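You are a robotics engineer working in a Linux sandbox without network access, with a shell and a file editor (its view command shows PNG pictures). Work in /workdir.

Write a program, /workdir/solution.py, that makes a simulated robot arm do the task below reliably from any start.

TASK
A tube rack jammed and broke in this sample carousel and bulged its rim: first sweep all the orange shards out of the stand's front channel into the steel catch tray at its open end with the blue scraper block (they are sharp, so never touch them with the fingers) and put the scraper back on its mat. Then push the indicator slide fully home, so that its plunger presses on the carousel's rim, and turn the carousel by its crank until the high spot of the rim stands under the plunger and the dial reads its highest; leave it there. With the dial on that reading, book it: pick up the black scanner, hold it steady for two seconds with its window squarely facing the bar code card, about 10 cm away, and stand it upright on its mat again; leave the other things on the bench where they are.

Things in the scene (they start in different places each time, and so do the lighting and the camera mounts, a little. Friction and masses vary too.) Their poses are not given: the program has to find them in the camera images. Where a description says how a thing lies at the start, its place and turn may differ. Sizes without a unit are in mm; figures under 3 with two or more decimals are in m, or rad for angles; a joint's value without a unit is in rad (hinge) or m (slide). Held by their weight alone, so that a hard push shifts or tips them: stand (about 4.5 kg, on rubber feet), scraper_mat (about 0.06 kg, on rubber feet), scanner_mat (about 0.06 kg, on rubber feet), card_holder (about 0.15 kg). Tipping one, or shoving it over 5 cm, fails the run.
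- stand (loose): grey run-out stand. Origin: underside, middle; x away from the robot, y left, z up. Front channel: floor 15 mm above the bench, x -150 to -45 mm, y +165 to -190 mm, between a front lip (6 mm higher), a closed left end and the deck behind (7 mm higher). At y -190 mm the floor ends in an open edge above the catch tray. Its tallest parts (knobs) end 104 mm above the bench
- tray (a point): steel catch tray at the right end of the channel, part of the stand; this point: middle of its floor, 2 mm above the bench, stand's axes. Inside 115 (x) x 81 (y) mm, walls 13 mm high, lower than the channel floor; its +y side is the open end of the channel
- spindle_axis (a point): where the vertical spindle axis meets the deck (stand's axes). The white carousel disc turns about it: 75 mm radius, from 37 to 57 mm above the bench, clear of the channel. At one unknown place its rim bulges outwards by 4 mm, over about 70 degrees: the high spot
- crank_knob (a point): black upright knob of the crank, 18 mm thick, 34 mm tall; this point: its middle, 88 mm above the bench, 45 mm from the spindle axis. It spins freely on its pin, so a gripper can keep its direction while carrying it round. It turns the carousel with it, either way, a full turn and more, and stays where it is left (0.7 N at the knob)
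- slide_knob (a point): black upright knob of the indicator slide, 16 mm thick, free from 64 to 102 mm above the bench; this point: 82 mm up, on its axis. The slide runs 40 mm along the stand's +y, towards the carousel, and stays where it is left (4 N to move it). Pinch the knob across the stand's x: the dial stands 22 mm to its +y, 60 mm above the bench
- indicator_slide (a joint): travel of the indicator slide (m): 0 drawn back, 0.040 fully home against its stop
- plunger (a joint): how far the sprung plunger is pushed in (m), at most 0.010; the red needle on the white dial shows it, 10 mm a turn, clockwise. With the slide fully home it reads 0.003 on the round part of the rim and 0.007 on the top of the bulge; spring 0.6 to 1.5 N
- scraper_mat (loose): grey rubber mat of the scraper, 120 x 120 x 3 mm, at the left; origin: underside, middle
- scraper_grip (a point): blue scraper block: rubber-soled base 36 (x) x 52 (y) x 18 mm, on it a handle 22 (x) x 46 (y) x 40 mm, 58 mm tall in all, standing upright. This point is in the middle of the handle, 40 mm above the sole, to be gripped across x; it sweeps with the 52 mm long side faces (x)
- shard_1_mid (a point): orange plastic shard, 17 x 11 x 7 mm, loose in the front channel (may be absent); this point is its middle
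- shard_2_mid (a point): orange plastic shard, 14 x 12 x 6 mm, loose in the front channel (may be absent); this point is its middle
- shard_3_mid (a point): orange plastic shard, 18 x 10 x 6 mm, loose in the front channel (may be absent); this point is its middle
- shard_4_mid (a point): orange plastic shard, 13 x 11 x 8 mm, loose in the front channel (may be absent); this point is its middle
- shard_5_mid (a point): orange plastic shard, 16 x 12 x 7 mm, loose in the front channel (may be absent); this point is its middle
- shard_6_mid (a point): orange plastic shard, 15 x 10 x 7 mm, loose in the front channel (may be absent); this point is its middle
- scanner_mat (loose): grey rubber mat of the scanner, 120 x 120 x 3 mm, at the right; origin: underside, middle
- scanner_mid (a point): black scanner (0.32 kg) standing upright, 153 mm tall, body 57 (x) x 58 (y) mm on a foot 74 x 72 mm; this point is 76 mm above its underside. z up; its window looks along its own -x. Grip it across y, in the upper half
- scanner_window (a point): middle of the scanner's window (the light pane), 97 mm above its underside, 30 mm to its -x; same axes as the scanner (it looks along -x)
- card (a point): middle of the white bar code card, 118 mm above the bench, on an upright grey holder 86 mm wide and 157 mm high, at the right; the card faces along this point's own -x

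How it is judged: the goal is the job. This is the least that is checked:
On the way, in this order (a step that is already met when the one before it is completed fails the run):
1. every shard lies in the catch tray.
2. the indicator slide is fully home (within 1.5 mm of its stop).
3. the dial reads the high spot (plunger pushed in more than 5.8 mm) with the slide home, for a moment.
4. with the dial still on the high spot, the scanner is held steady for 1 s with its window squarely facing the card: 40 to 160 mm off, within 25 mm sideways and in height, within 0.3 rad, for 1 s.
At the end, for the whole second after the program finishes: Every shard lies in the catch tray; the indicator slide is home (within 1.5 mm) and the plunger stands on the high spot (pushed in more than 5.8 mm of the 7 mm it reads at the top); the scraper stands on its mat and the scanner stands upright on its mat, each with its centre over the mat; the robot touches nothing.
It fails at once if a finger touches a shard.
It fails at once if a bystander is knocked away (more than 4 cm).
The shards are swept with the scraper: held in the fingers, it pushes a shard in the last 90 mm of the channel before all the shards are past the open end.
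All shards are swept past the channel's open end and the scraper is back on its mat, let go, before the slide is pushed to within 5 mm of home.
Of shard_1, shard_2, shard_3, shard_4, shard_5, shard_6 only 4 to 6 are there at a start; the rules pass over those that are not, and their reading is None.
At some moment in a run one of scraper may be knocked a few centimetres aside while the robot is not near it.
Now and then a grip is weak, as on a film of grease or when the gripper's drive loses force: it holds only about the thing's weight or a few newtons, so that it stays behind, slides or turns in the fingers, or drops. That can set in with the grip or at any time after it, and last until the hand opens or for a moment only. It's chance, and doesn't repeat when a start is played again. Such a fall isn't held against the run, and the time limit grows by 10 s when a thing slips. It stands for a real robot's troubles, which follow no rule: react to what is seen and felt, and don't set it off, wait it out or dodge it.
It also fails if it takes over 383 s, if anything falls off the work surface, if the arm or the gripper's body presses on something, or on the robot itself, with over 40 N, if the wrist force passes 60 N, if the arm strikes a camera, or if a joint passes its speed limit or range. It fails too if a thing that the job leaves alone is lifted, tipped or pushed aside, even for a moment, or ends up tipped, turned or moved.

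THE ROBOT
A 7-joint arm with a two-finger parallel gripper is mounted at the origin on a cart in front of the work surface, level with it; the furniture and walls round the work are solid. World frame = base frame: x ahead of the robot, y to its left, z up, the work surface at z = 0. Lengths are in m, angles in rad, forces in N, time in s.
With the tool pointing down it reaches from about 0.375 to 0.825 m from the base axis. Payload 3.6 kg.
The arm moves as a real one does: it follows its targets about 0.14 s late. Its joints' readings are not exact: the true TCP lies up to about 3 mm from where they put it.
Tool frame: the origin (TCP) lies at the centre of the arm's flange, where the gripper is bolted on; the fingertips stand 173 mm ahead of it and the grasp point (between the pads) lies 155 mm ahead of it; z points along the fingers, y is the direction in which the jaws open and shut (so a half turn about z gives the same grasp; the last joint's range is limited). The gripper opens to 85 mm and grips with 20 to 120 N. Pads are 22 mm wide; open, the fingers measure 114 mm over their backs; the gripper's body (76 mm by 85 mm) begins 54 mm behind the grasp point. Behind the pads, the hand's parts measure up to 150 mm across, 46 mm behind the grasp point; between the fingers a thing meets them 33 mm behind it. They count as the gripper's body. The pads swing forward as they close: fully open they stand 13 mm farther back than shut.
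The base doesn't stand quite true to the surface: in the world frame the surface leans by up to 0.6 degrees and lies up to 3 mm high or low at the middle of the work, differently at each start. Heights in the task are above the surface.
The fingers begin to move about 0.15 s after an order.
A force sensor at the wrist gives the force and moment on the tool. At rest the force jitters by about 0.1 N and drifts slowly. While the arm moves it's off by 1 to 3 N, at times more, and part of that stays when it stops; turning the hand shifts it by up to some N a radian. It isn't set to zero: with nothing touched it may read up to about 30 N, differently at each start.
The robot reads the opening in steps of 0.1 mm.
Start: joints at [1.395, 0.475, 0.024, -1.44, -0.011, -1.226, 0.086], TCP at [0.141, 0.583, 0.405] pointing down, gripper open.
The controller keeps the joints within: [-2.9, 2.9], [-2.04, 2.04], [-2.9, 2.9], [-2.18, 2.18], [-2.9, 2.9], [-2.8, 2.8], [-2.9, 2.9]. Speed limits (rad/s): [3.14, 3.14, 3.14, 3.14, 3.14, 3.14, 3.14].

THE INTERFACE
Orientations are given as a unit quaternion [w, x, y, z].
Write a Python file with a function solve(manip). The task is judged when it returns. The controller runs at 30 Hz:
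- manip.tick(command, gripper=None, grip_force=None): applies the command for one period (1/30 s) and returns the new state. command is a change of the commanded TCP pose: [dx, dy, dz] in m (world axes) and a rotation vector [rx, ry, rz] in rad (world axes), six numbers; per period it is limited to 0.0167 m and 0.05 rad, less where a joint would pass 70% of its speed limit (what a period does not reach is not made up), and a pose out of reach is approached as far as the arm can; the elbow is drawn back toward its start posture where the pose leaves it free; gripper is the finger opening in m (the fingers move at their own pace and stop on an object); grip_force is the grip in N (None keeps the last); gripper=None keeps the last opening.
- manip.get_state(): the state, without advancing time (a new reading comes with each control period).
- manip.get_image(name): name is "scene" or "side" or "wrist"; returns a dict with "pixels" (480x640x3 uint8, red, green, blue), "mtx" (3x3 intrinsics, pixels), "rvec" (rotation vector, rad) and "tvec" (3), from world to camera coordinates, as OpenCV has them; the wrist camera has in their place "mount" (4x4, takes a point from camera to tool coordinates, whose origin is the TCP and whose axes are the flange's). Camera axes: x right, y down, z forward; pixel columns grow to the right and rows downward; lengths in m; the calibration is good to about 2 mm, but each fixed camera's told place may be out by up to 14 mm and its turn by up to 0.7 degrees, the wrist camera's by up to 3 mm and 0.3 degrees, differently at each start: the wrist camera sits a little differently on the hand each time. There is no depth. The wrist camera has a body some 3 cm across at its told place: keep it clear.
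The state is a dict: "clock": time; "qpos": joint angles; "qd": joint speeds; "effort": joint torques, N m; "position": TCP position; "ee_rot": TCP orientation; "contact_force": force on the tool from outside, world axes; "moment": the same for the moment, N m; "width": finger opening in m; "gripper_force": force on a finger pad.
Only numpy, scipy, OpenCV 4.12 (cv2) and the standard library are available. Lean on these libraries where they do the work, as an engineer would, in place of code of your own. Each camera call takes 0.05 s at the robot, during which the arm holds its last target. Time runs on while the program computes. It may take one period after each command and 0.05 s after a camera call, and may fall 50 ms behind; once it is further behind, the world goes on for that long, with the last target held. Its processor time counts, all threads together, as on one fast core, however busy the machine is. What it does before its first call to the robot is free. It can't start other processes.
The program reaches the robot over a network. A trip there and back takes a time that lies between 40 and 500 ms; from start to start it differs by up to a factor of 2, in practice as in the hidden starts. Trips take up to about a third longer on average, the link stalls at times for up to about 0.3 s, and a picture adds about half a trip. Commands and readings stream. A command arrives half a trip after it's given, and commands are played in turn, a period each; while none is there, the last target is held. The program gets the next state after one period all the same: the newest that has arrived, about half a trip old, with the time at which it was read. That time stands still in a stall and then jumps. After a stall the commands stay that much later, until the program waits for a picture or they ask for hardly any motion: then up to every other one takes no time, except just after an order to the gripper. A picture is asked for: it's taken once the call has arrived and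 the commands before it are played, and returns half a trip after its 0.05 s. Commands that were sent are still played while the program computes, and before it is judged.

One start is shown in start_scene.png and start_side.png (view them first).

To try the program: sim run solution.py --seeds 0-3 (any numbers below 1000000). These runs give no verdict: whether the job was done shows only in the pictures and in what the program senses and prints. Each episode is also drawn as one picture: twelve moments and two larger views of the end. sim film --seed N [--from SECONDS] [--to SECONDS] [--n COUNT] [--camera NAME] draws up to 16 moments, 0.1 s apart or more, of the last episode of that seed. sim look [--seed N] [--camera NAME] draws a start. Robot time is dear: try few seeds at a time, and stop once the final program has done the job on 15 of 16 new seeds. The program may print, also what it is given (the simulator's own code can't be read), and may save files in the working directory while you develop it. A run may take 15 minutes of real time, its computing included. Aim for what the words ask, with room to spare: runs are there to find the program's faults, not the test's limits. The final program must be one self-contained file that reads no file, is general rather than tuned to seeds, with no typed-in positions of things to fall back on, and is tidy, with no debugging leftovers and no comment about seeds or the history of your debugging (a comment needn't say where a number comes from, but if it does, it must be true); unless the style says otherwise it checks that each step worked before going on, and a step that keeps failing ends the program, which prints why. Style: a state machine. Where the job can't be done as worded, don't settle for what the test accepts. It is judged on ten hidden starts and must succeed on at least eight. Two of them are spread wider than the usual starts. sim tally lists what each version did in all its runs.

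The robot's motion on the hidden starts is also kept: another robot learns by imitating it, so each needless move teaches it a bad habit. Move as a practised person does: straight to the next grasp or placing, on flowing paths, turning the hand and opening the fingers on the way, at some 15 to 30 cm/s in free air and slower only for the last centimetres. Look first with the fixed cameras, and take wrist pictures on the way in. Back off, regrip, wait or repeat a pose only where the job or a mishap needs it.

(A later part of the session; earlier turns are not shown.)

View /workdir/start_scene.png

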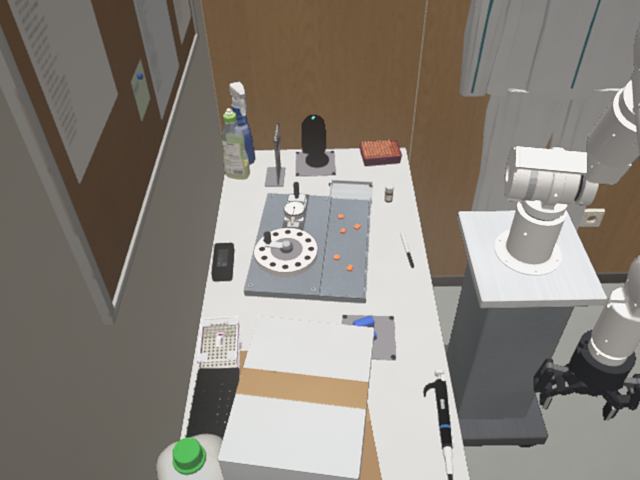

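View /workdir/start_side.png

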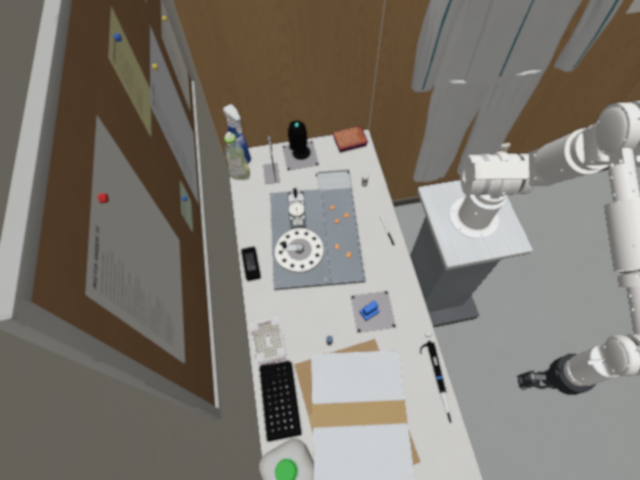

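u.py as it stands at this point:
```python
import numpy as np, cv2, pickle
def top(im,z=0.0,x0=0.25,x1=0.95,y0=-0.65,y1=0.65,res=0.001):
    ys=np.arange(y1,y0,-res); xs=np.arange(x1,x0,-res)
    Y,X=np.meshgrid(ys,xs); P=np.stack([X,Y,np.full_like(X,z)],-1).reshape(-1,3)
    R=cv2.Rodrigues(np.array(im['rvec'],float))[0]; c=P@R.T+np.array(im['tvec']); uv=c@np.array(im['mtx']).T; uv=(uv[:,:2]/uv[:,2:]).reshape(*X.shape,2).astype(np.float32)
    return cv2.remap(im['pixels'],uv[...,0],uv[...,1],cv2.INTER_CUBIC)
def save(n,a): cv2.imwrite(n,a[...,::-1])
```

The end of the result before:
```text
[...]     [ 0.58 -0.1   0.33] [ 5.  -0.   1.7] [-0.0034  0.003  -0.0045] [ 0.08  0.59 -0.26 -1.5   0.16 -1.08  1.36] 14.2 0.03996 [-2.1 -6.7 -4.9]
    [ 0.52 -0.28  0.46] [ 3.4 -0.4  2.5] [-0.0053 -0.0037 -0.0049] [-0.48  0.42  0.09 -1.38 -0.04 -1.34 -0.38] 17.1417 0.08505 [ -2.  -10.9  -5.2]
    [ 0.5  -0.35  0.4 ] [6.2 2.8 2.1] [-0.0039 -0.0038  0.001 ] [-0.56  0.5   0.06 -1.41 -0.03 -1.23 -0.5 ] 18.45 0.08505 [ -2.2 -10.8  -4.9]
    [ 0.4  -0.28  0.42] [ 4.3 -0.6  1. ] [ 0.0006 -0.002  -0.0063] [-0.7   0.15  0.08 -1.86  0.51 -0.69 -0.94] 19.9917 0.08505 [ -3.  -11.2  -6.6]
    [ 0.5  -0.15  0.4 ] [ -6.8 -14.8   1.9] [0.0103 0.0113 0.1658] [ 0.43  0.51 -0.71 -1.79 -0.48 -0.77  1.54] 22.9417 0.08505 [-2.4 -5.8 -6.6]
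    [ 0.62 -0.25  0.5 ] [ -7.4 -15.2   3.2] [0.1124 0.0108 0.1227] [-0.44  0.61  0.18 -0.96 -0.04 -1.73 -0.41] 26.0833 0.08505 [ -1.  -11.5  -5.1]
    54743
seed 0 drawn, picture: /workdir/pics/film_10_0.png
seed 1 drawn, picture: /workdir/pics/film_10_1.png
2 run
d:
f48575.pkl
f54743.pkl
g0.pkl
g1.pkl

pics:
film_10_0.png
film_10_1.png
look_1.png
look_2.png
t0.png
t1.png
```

```bash
cd /workdir; python3 -c "
from u import *
for k in ('48575','54743'):
  d=pickle.load(open(f'd/f{k}.pkl','rb'))
  w=[x[0]['pixels'] for x in d['w']]+[d['scene']['pixels']]
  for j in range(3): save(f'pics/w{k}_{j}.png',np.vstack([np.hstack(w[4*j:4*j+2]),np.hstack(w[4*j+2:4*j+4])]))
"
```

View /workdir/pics/w48575_0.png

View /workdir/pics/w48575_1.png

View /workdir/pics/w48575_2.png

View /workdir/pics/film_10_0.png

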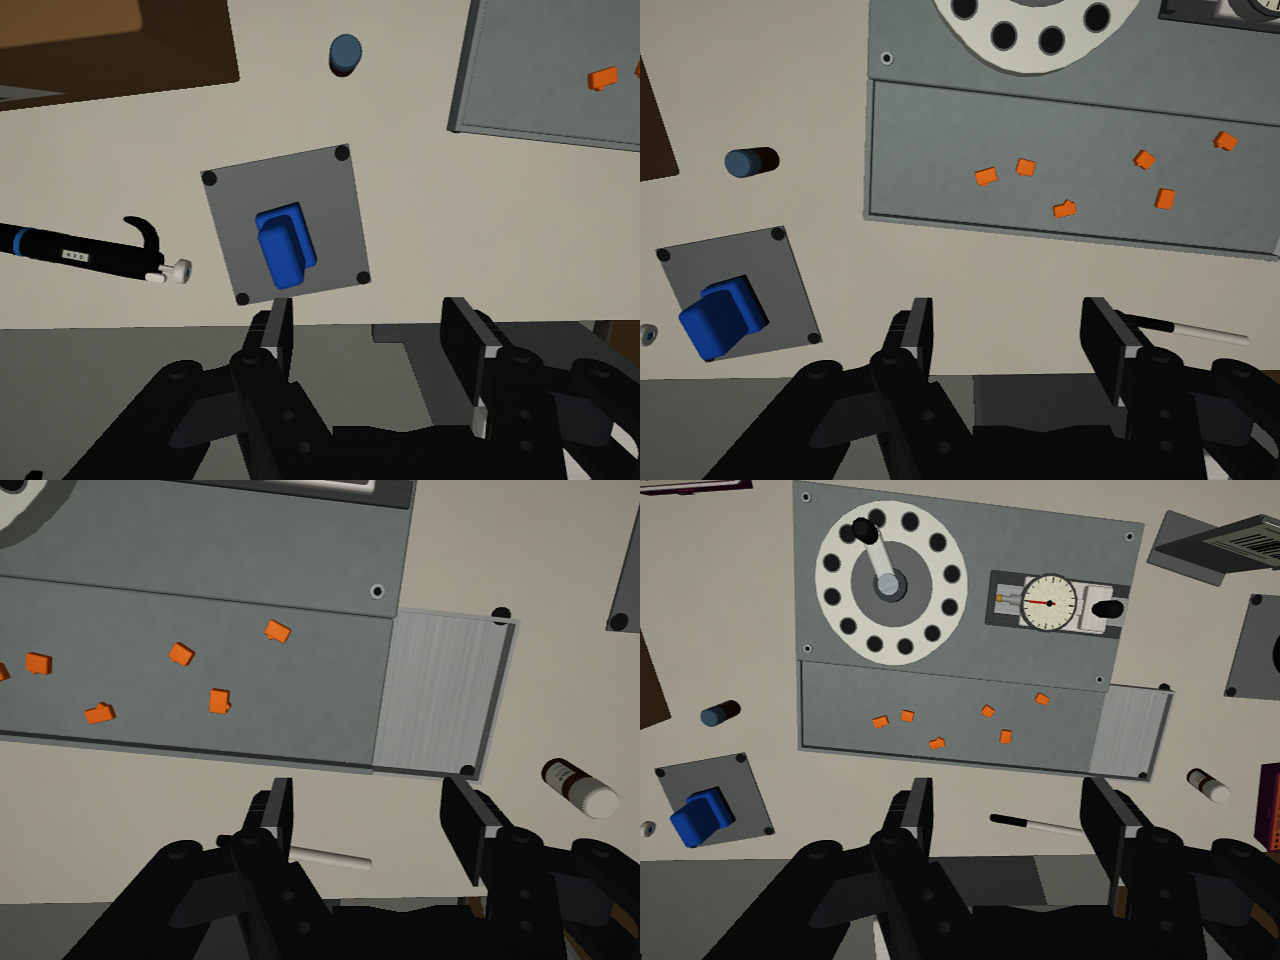

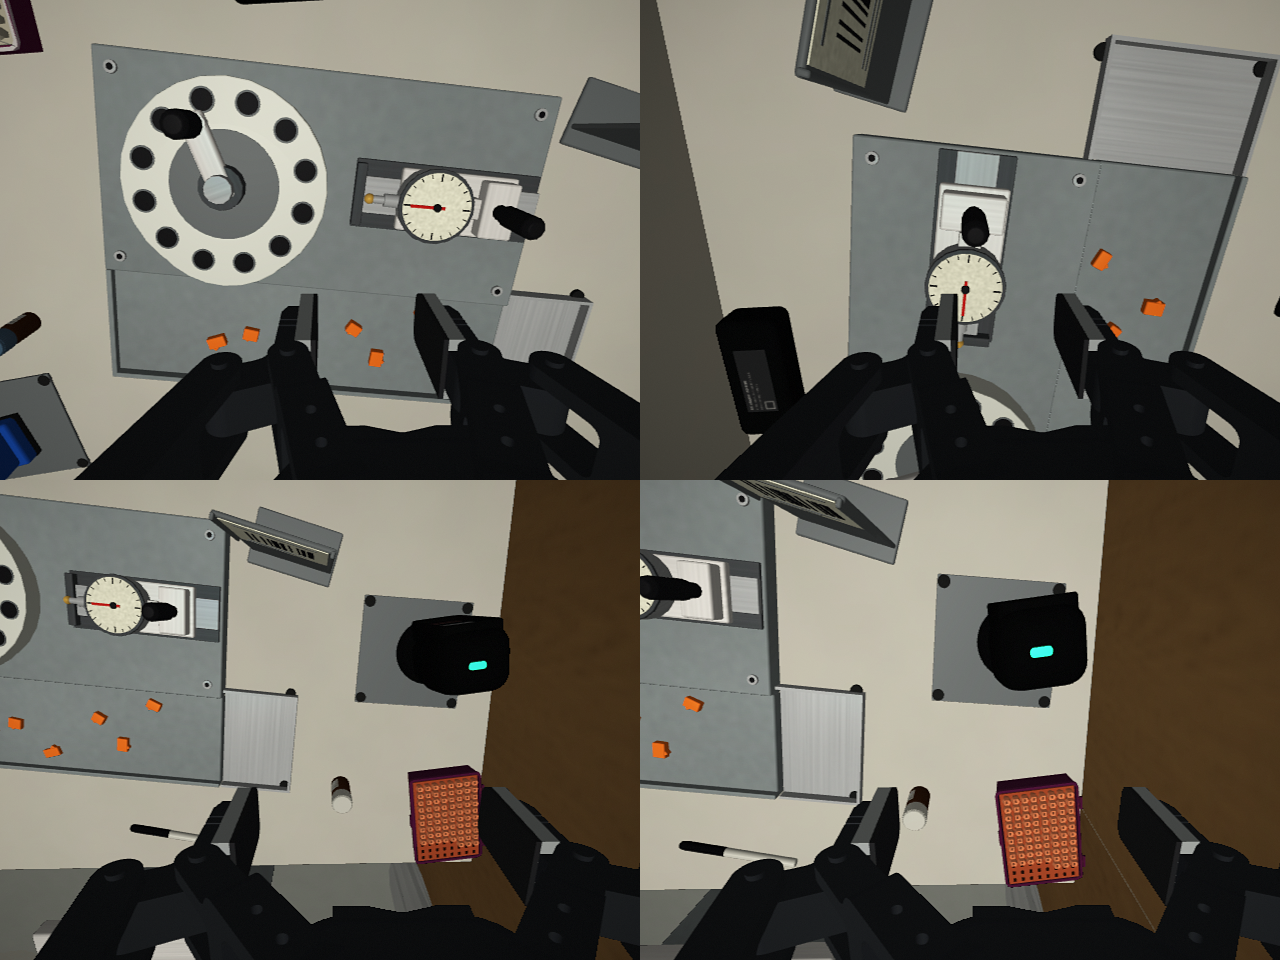

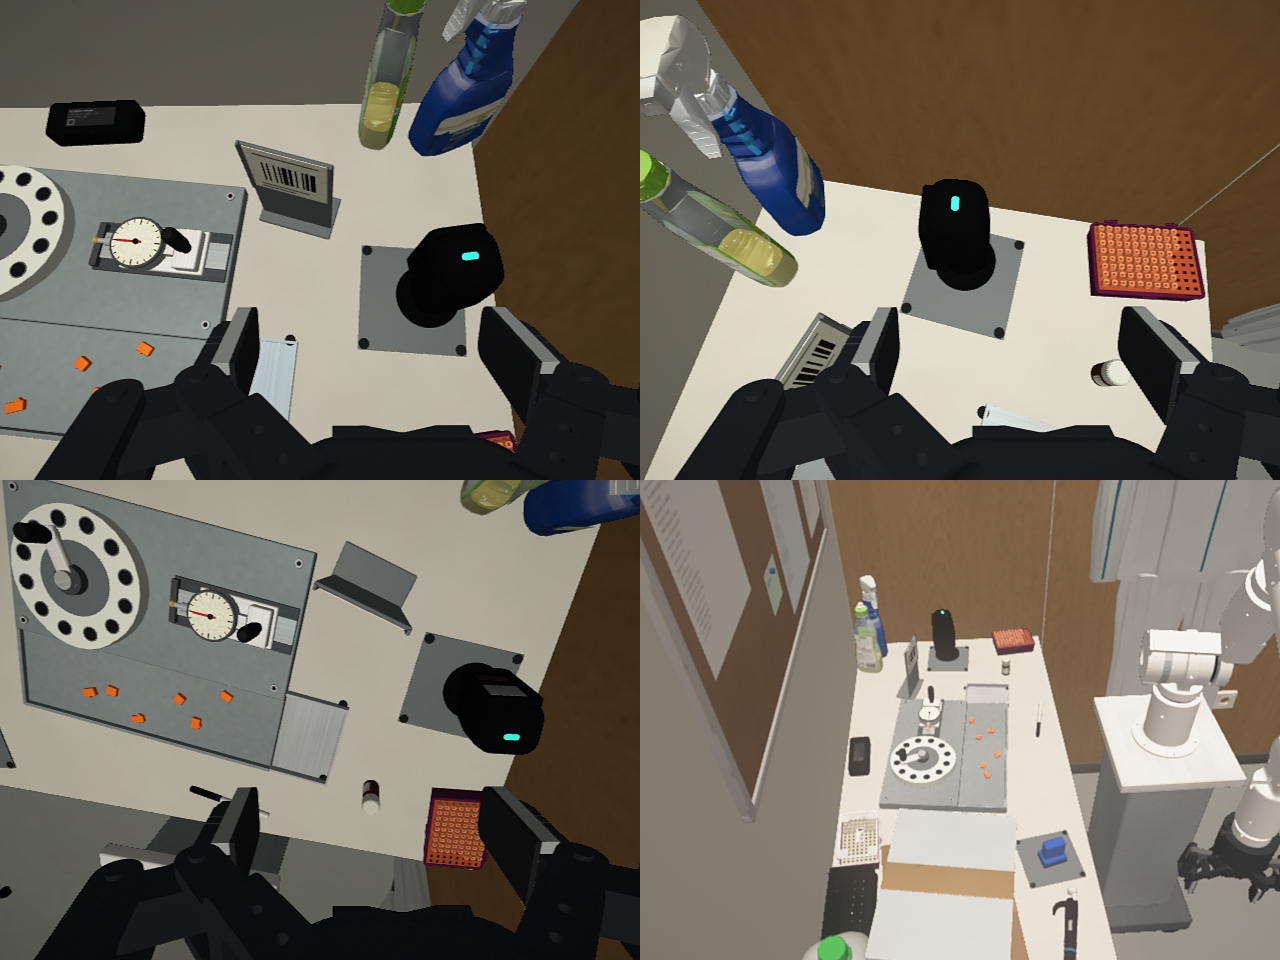

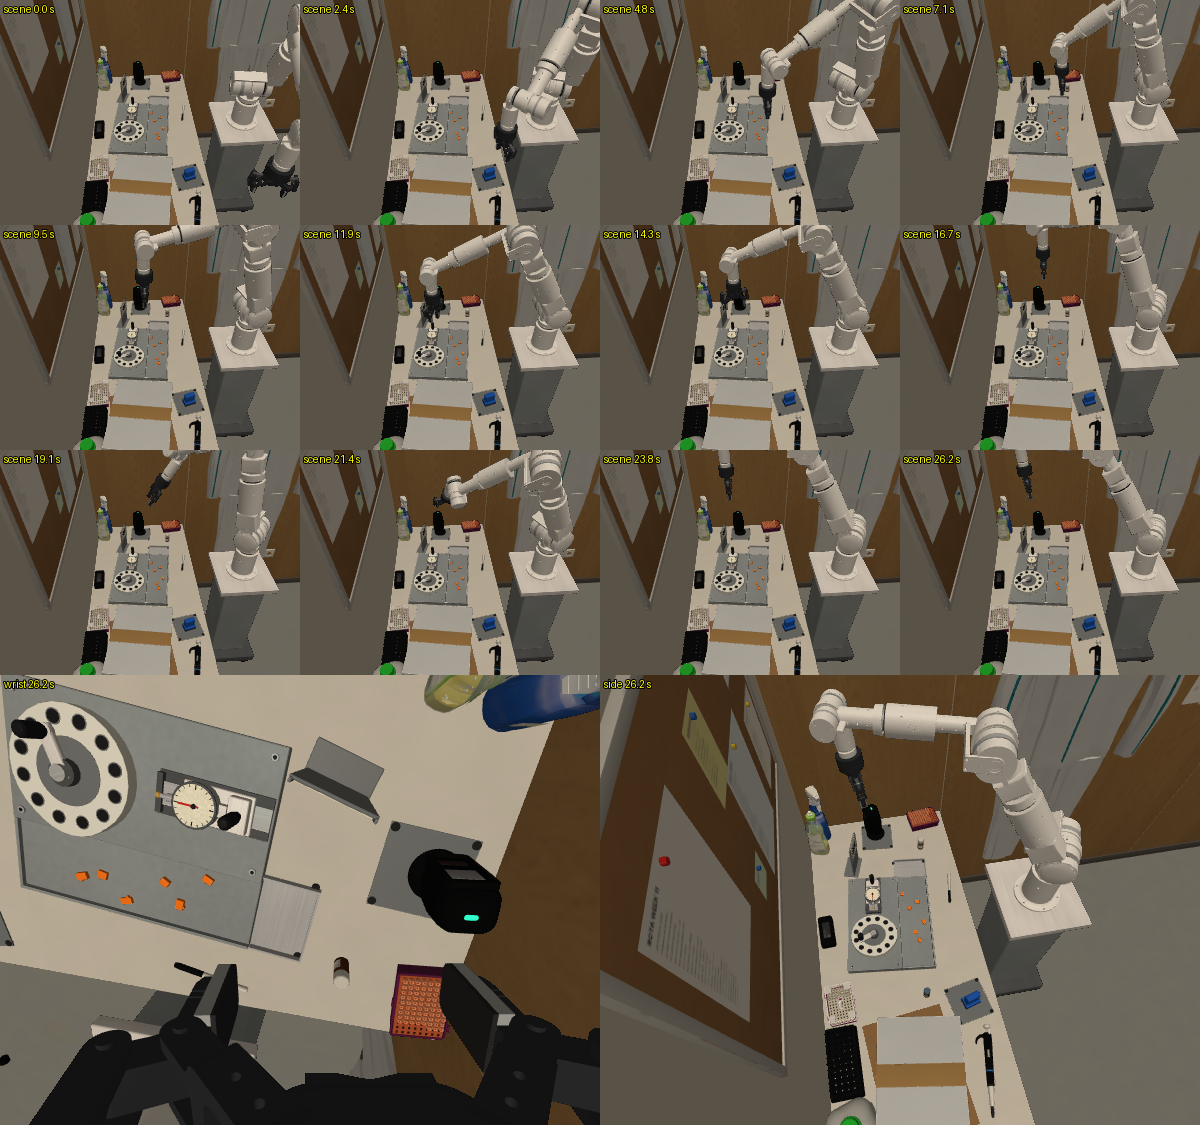

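```bash
cd /workdir; python3 -c "
from u import *
d=pickle.load(open('d/f48575.pkl','rb')); w=[x[0]['pixels'] for x in d['w']]
g=lambda a,p=0.5:(255*(a/255.)**p).astype(np.uint8)
z=lambda a,s:cv2.resize(a,None,fx=s,fy=s,interpolation=cv2.INTER_CUBIC)
save('pics/a.png',z(w[4][30:330,80:600],3))
save('pics/b.png',np.vstack([np.hstack([z(g(w[6][90:250,350:530],.4),3),z(g(w[7][80:240,290:470],.4),3),z(g(w[8][190:350,345:525],.4),3)]),np.hstack([z(g(w[9][160:320,240:420],.4),3),z(g(w[10][140:300,390:570],.4),3),z(g(w[0][140:300,195:375],.6),3)]),np.hstack([z(g(w[6][0:160,190:370],.8),3),z(g(w[8][110:270,200:380],.8),3),z(g(w[10][30:190,280:460],.8),3)])]))
"
```

View /workdir/pics/a.png

View /workdir/pics/b.png

View /workdir/pics/w54743_1.png

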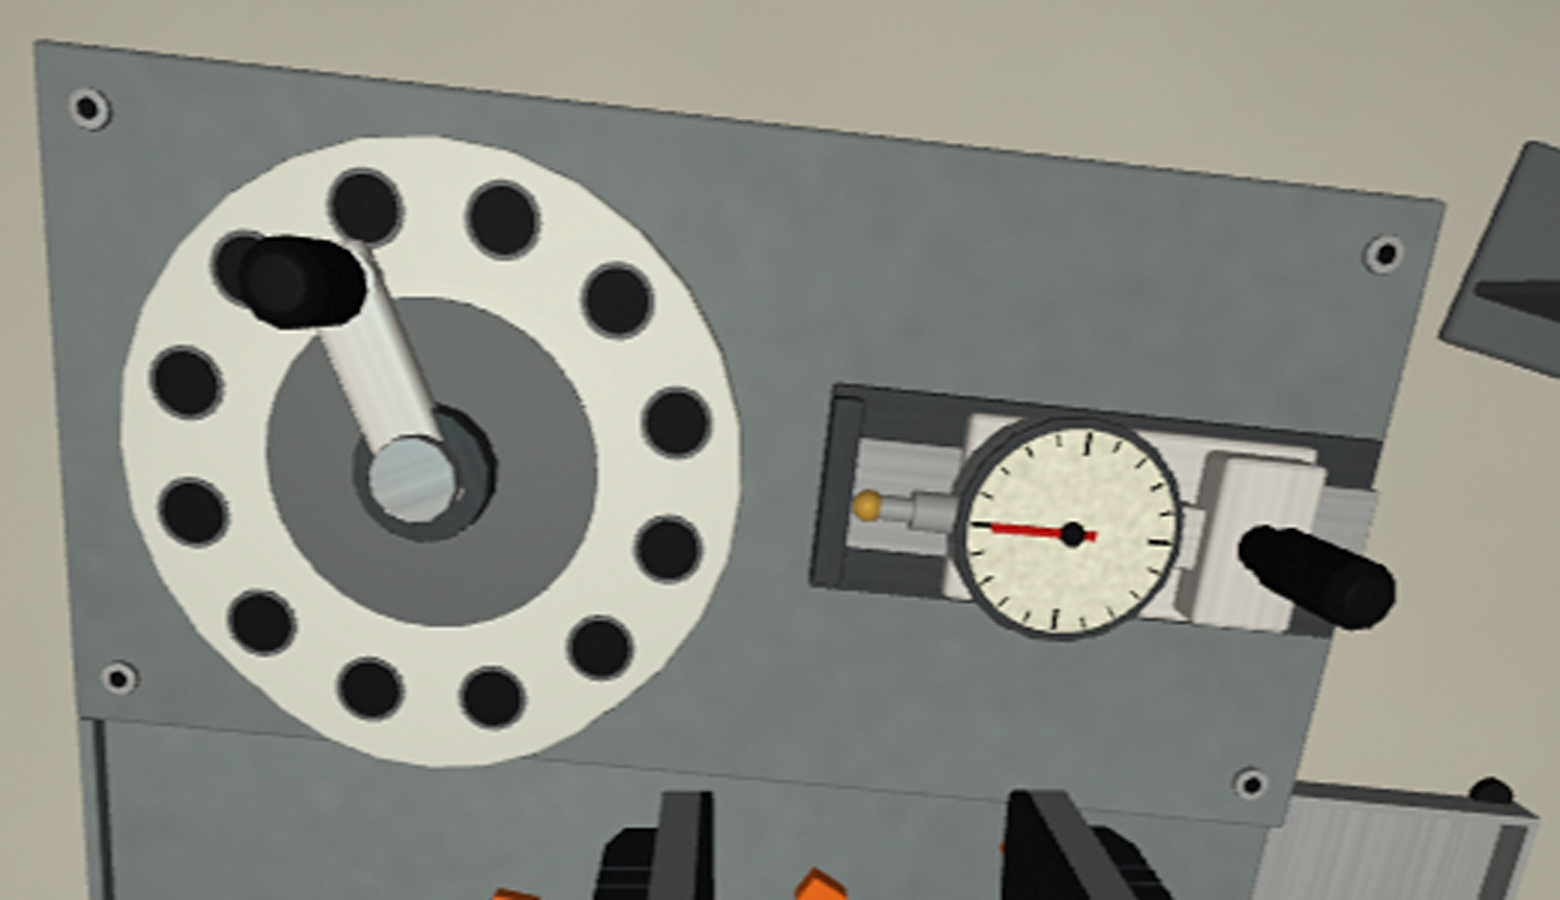

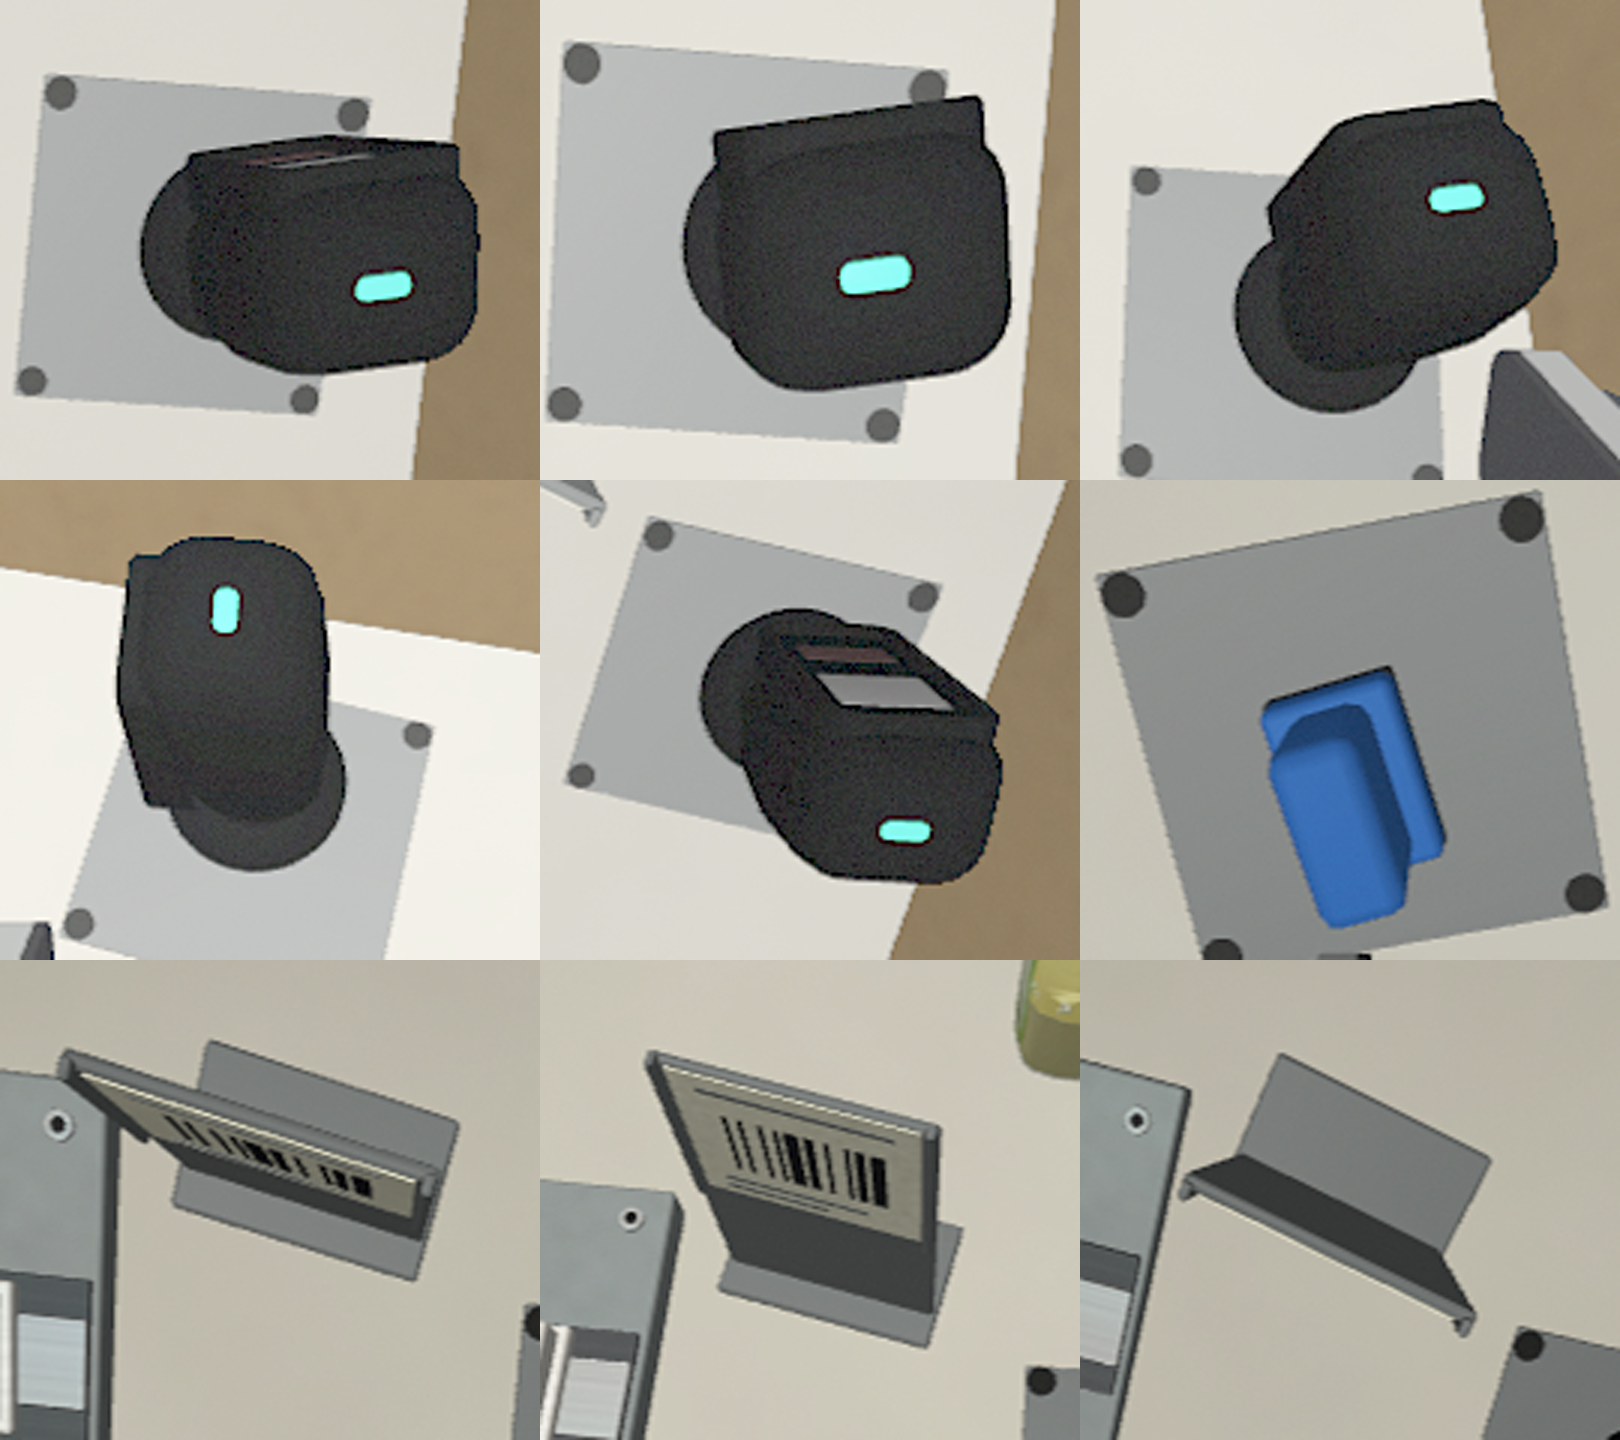

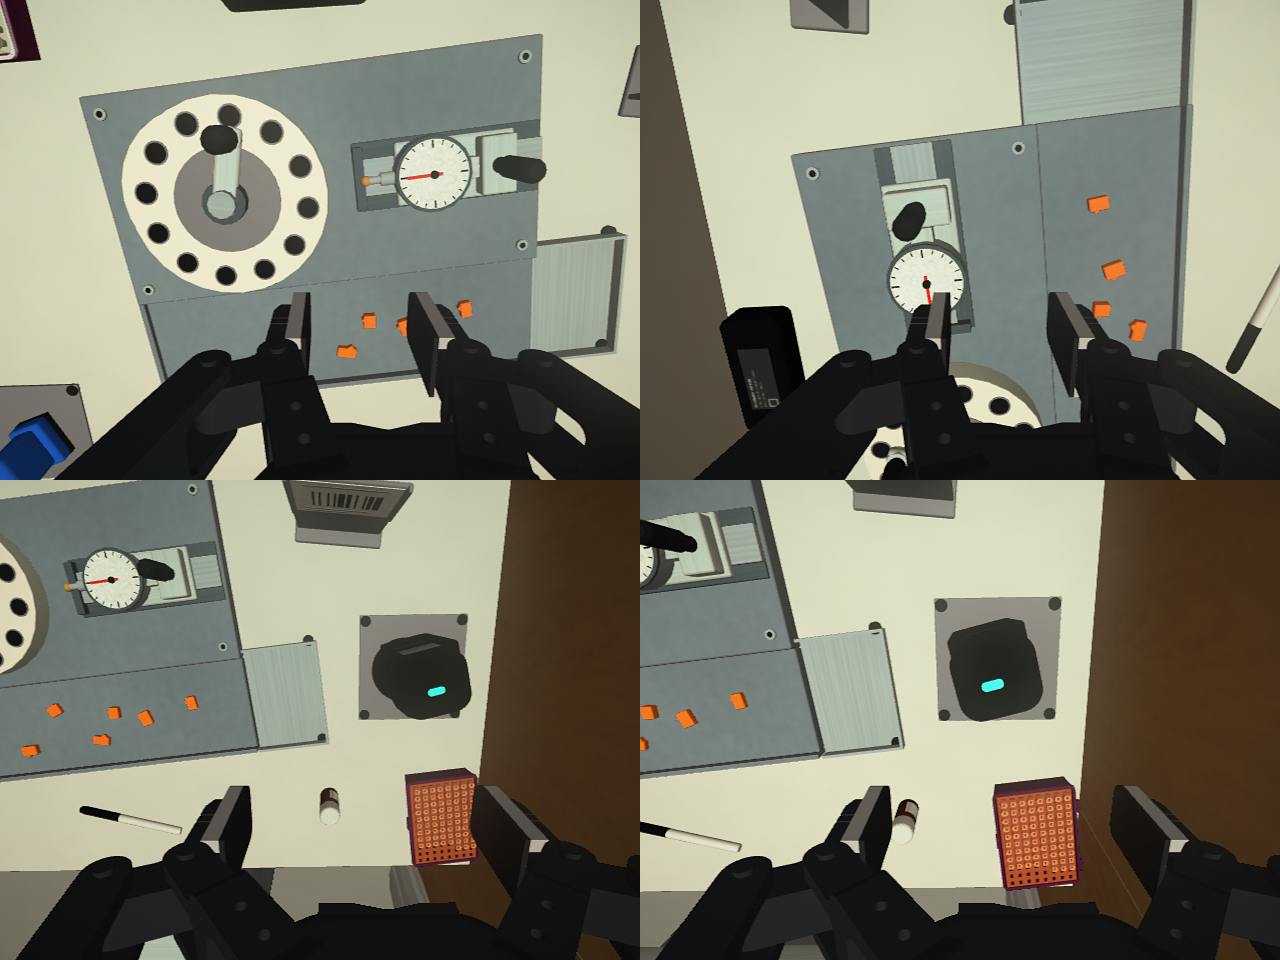

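```bash
cd /workdir; cat >> u.py <<'E'
from scipy.spatial.transform import Rotation as Rot
from scipy.optimize import least_squares
def T(p,R): M=np.eye(4); M[:3,:3]=R; M[:3,3]=p; return M
def tool(st): return T(st['position'],Rot.from_quat(st['ee_rot'],scalar_first=True).as_matrix())
def dT(v): return T(v[:3],Rot.from_rotvec(v[3:]).as_matrix())
def proj(C,K,P,k1=0):
    c=(np.atleast_2d(P)-C[:3,3])@C[:3,:3]; n=c[:,:2]/c[:,2:]; n=n*(1+k1*(n**2).sum(1,keepdims=True)); return n*K[0,0]+K[:2,2]
def back(C,K,uv,z):
    d=C[:3,:3]@np.linalg.solve(K,[uv[0],uv[1],1]); return C[:3,3]+d*(z-C[2,3])/d[2]
def dark(img):
    g=img.mean(2).astype(np.uint8); out=[]
    ms=cv2.MSER_create(delta=4,min_area=6,max_area=1500,max_variation=.6,min_diversity=0.0); ms.setPass2Only(True)
    for r in ms.detectRegions(255-g)[0]:
        r=r.astype(float); c=r.mean(0); ev=np.linalg.eigvalsh(np.cov(r.T)+np.eye(2)/12)
        if ev[0]/ev[1]>.35 and len(r)/(4*np.pi*np.sqrt(ev.prod()))>.93: out.append([*c,np.sqrt(len(r)/np.pi)])
    return np.array(out)
E
cat > ba.py <<'E'
from u import *
np.set_printoptions(precision=4,suppress=True,linewidth=150)
init={'48575':dict(s=[(109,66),(542,114),(497,291),(119,256)],dial=(437,208),m=[(370,121),(468,128),(451,223),(360,217)],b=[(209,178),(342,153),(363,278),(242,299)],
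 h=[(202,99),(247,103),(286,130),(305,171),(303,213),(280,246),(244,262),(203,259),(167,237),(144,201),(142,157)]),
'54743':dict(s=[(99,114),(525,56),(522,245),(148,290)],dial=(434,175),m=[(365,141),(462,140),(454,235),(364,235)],b=[],h=[(186,124),(229,115),(271,132),(300,166),(308,207),(294,245),(264,269),(226,276),(188,263),(158,233),(146,193),(156,153)])}
for k,I in init.items():
    d=pickle.load(open(f'd/f{k}.pkl','rb')); W=d['w']; K=np.array(W[0][0]['mtx']); M=np.array(W[0][0]['mount'])
    Ts=[tool(s) for _,s in W]
    P=[back(Ts[4]@M,K,u,.023) for u in I['s']]+[back(Ts[4]@M,K,I['dial'],.06)]+[back(Ts[4]@M,K,u,.057) for u in I['h']]+[back(Ts[6]@M,K,u,.003) for u in I['m']]+[back(Ts[0]@M,K,u,.003) for u in I['b']]
    P=np.array(P); B=[dark(im['pixels']) for im,_ in W]; n=len(P); nw=len(W)
    x=np.r_[np.zeros(8+6*nw),P.ravel()]; P0=P.copy()
    def cam(x,i): return Ts[i]@dT(x[8+6*i:14+6*i])@M@dT(x[:6])
    for gate in (8,4,1.5,1):
        obs=[]
        for i in range(nw):
            uv=proj(cam(x,i),K,x[8+6*nw:].reshape(-1,3),x[6])
            for j in range(n):
                e=np.linalg.norm(B[i][:,:2]-uv[j],axis=1)
                if e.min()<gate:
                    s=np.linalg.norm(B[i][:,:2]-B[i][e.argmin(),:2],axis=1)<1; obs.append((i,j,*np.median(B[i][s,:2],0)))
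        obs=np.array(obs)
        def f(x):
            r=[]; Q=x[8+6*nw:].reshape(-1,3); K2=K.copy(); K2[0,0]*=1+x[7]
            for i in range(nw):
                o=obs[obs[:,0]==i]; r.append((proj(cam(x,i),K2,Q[o[:,1].astype(int)],x[6])-o[:,2:]).ravel()/.2)
            return np.r_[np.concatenate(r),x[:3]/.003,x[3:6]/.005,x[8:8+6*nw]/np.tile([.0007]*3+[.002]*3,nw),(Q-P0).ravel()/.02]
        s=least_squares(f,x,loss='soft_l1',x_scale=.001); x=s.x
    print(k,len(obs),'rms',np.sqrt(np.mean(s.fun[:2*len(obs)]**2))*.2,'mount',x[:6],'k1,f',x[6:8]); print(x[8:8+6*nw].reshape(-1,6)*1e3)
    Q=x[8+6*nw:].reshape(-1,3); print(Q[:4])
    ey=Q[0]+Q[3]-Q[1]-Q[2]; ey/=np.linalg.norm(ey); ex=Q[0]+Q[1]-Q[2]-Q[3]; ex-=ey*(ex@ey); ex/=np.linalg.norm(ex); R=np.c_[ex,ey,np.cross(ex,ey)]; o=Q[:4].mean(0)
    L=(Q-o)@R; print(R[:,2]); print(np.c_[L*1e3,np.bincount(obs[:,1].astype(int),minlength=n)])
    H=L[5:5+len(I['h'])]; c=least_squares(lambda c:np.linalg.norm(H[:,:2]-c[:2],axis=1)-c[2],[0,0,.05]).x; print('holes',c,H[:,2].mean(),np.degrees(np.arctan2(H[:,1]-c[1],H[:,0]-c[0])))
    m=Q[5+len(I['h']):]; print(np.linalg.norm(m[:4]-np.roll(m[:4],1,0),axis=1))
    pickle.dump(dict(C=[cam(x,i) for i in range(nw)],S=T(o,R),k1=x[6],f=x[7]),open(f'd/ba{k}.pkl','wb'))
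E
python3 ba.py
```

```text
48575 91 rms 0.09611109247438865 mount [-0.0013 -0.0011 -0.0009  0.0005  0.0021  0.0105] k1,f [-0.0026  0.0001]
[[-0.2217 -0.1032 -0.0833  0.2603 -0.6389  0.0943]
 [-0.1482  0.2887  0.0424 -0.3672 -0.8232 -0.9236]
 [ 0.3055 -0.222   0.1167  0.7235  0.5786 -0.0738]
 [ 0.6248 -0.798   0.1511  1.0843  0.1993 -3.3383]
 [-0.1418  0.0658 -0.8468 -0.3986  2.214  -1.2332]
 [ 0.4299  0.6767  1.0261 -2.5216  0.7255  0.1274]
 [-0.2014  0.2652  0.0623 -0.2207 -0.3757  1.1501]
 [ 0.2183 -0.0222 -0.4805  0.4665  0.8103  1.2247]
 [-0.332  -0.1129  0.5914 -1.7485 -1.606   0.5949]
 [-0.0245 -0.4293 -0.2641  3.9886 -0.4495 -0.0518]
 [-0.2591  0.2177 -0.1713 -0.83   -0.1261  2.1575]]
[[ 0.7004  0.1739  0.0306]
 [ 0.6624 -0.1526  0.029 ]
 [ 0.5138 -0.1352  0.0291]
 [ 0.5518  0.1916  0.03  ]]
[-0.0021 -0.0036  1.    ]
[[  74.8159  164.2405    0.1698    3.    ]
 [  74.8025 -164.495    -0.1698    4.    ]
 [ -74.8025 -164.4128    0.1698    4.    ]
 [ -74.8159  164.6673   -0.1698    2.    ]
 [   0.2161  -86.0847   34.3531    4.    ]
 [  57.6441   86.4126   32.0289    2.    ]
 [  58.2602   55.453    31.8437    4.    ]
 [  43.3956   28.3361   31.7707    4.    ]
 [  16.8642   12.2901   31.4984    5.    ]
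 [ -13.9714   11.6237   32.0866    5.    ]
 [ -41.1615   26.461    32.0042    5.    ]
 [ -57.2618   52.962    31.882     4.    ]
 [ -57.9542   83.9856   31.8637    4.    ]
 [ -42.9245  110.9809   32.1697    3.    ]
 [ -16.4779  127.0216   32.137     3.    ]
 [  14.464   127.7314   32.0029    3.    ]
 [  30.8404 -331.829   -22.2437    6.    ]
 [  34.4843 -438.821   -23.0293    2.    ]
 [ -72.439  -442.2269  -22.1979    4.    ]
 [ -76.014  -335.4039  -21.6622    7.    ]
 [-255.3107  360.9203  -20.8893    3.    ]
 [-225.0821  258.3162  -21.878     4.    ]
 [-328.0892  227.8304  -21.7789    5.    ]
 [-361.6039  331.8979  -27.8622    1.    ]]
holes [0.0002 0.0697 0.0598] 0.031935243216868026 [  16.2513  -13.7501  -43.7247  -73.7912 -103.7083 -133.7431 -163.7893  166.1617  136.2169  106.2      76.1859]
[0.1069 0.1071 0.107  0.1069]
54743 83 rms 0.11736009457218609 mount [ 0.0021 -0.0009 -0.0019 -0.0004 -0.0014  0.0099] k1,f [-0.0031 -0.0007]
[[ 0.     -0.      0.     -0.      0.     -0.    ]
 [-0.2315  0.2389  0.1484 -0.169  -0.6657  0.8302]
 [ 0.0021 -0.47    0.1193  1.3244 -0.0694  0.0328]
 [ 0.0553 -2.0355 -0.1749  0.9144  1.5071 -4.8031]
 [ 0.2537  2.5761 -1.0556 -0.2537  0.9242  2.8156]
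 [ 0.1495  0.6887  1.4128 -2.1631  0.4075 -0.0559]
 [ 0.0389 -0.303   0.6554  1.017   0.2449 -2.4268]
 [-0.0001  0.1424 -0.6735 -0.4766 -0.1335  1.1247]
 [-0.177   0.9838  0.1903 -3.3349 -1.9751  1.7599]
 [-0.0961 -0.3699 -0.1111  4.0828 -0.5682 -0.6818]
 [ 0.0683 -0.4043 -0.3077 -0.61    0.1022  0.1706]]
[[ 0.6716  0.1869  0.0216]
 [ 0.7071 -0.1431  0.0255]
 [ 0.558  -0.1593  0.027 ]
 [ 0.5225  0.1686  0.0271]]
[0.0225 0.0082 0.9997]
[[  75.124   166.5228   -1.0089    1.    ]
 [  74.9961 -165.3767    1.0089    4.    ]
 [ -74.9961 -165.4365   -1.0089    4.    ]
 [ -75.124   164.2903    1.0089    3.    ]
 [  -0.4845  -84.0355   34.5311    4.    ]
 [  56.5548   87.1051   34.6819    2.    ]
 [  57.7761   54.6162   36.094     3.    ]
 [  43.6463   28.7142   33.8885    4.    ]
 [  17.5029   12.0429   33.0159    5.    ]
 [ -13.4578   10.6698   33.0036    5.    ]
 [ -41.015    24.9227   32.7702    7.    ]
 [ -57.6676   51.0556   32.1981    5.    ]
 [ -59.0982   82.133    32.6156    4.    ]
 [ -44.7566  109.6485   32.9708    4.    ]
 [ -18.592   126.1668   33.6739    3.    ]
 [  12.3958  127.5581   34.1588    3.    ]
 [  39.8851  113.1006   34.8281    3.    ]
 [ -67.4037 -320.7597  -23.7534    6.    ]
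 [ -78.3968 -427.0614  -24.6252    3.    ]
 [-184.9453 -416.2421  -26.1556    3.    ]
 [-173.8178 -309.6802  -24.9422    7.    ]]
holes [-0.0006  0.0691  0.0599] 0.033658276500105444 [  17.4999  -13.9379  -42.4071  -72.427  -102.4435 -132.4808 -162.4677  167.4427  137.458   107.5291   77.4996   47.4101]
[0.107  0.1069 0.1071 0.1071]
```

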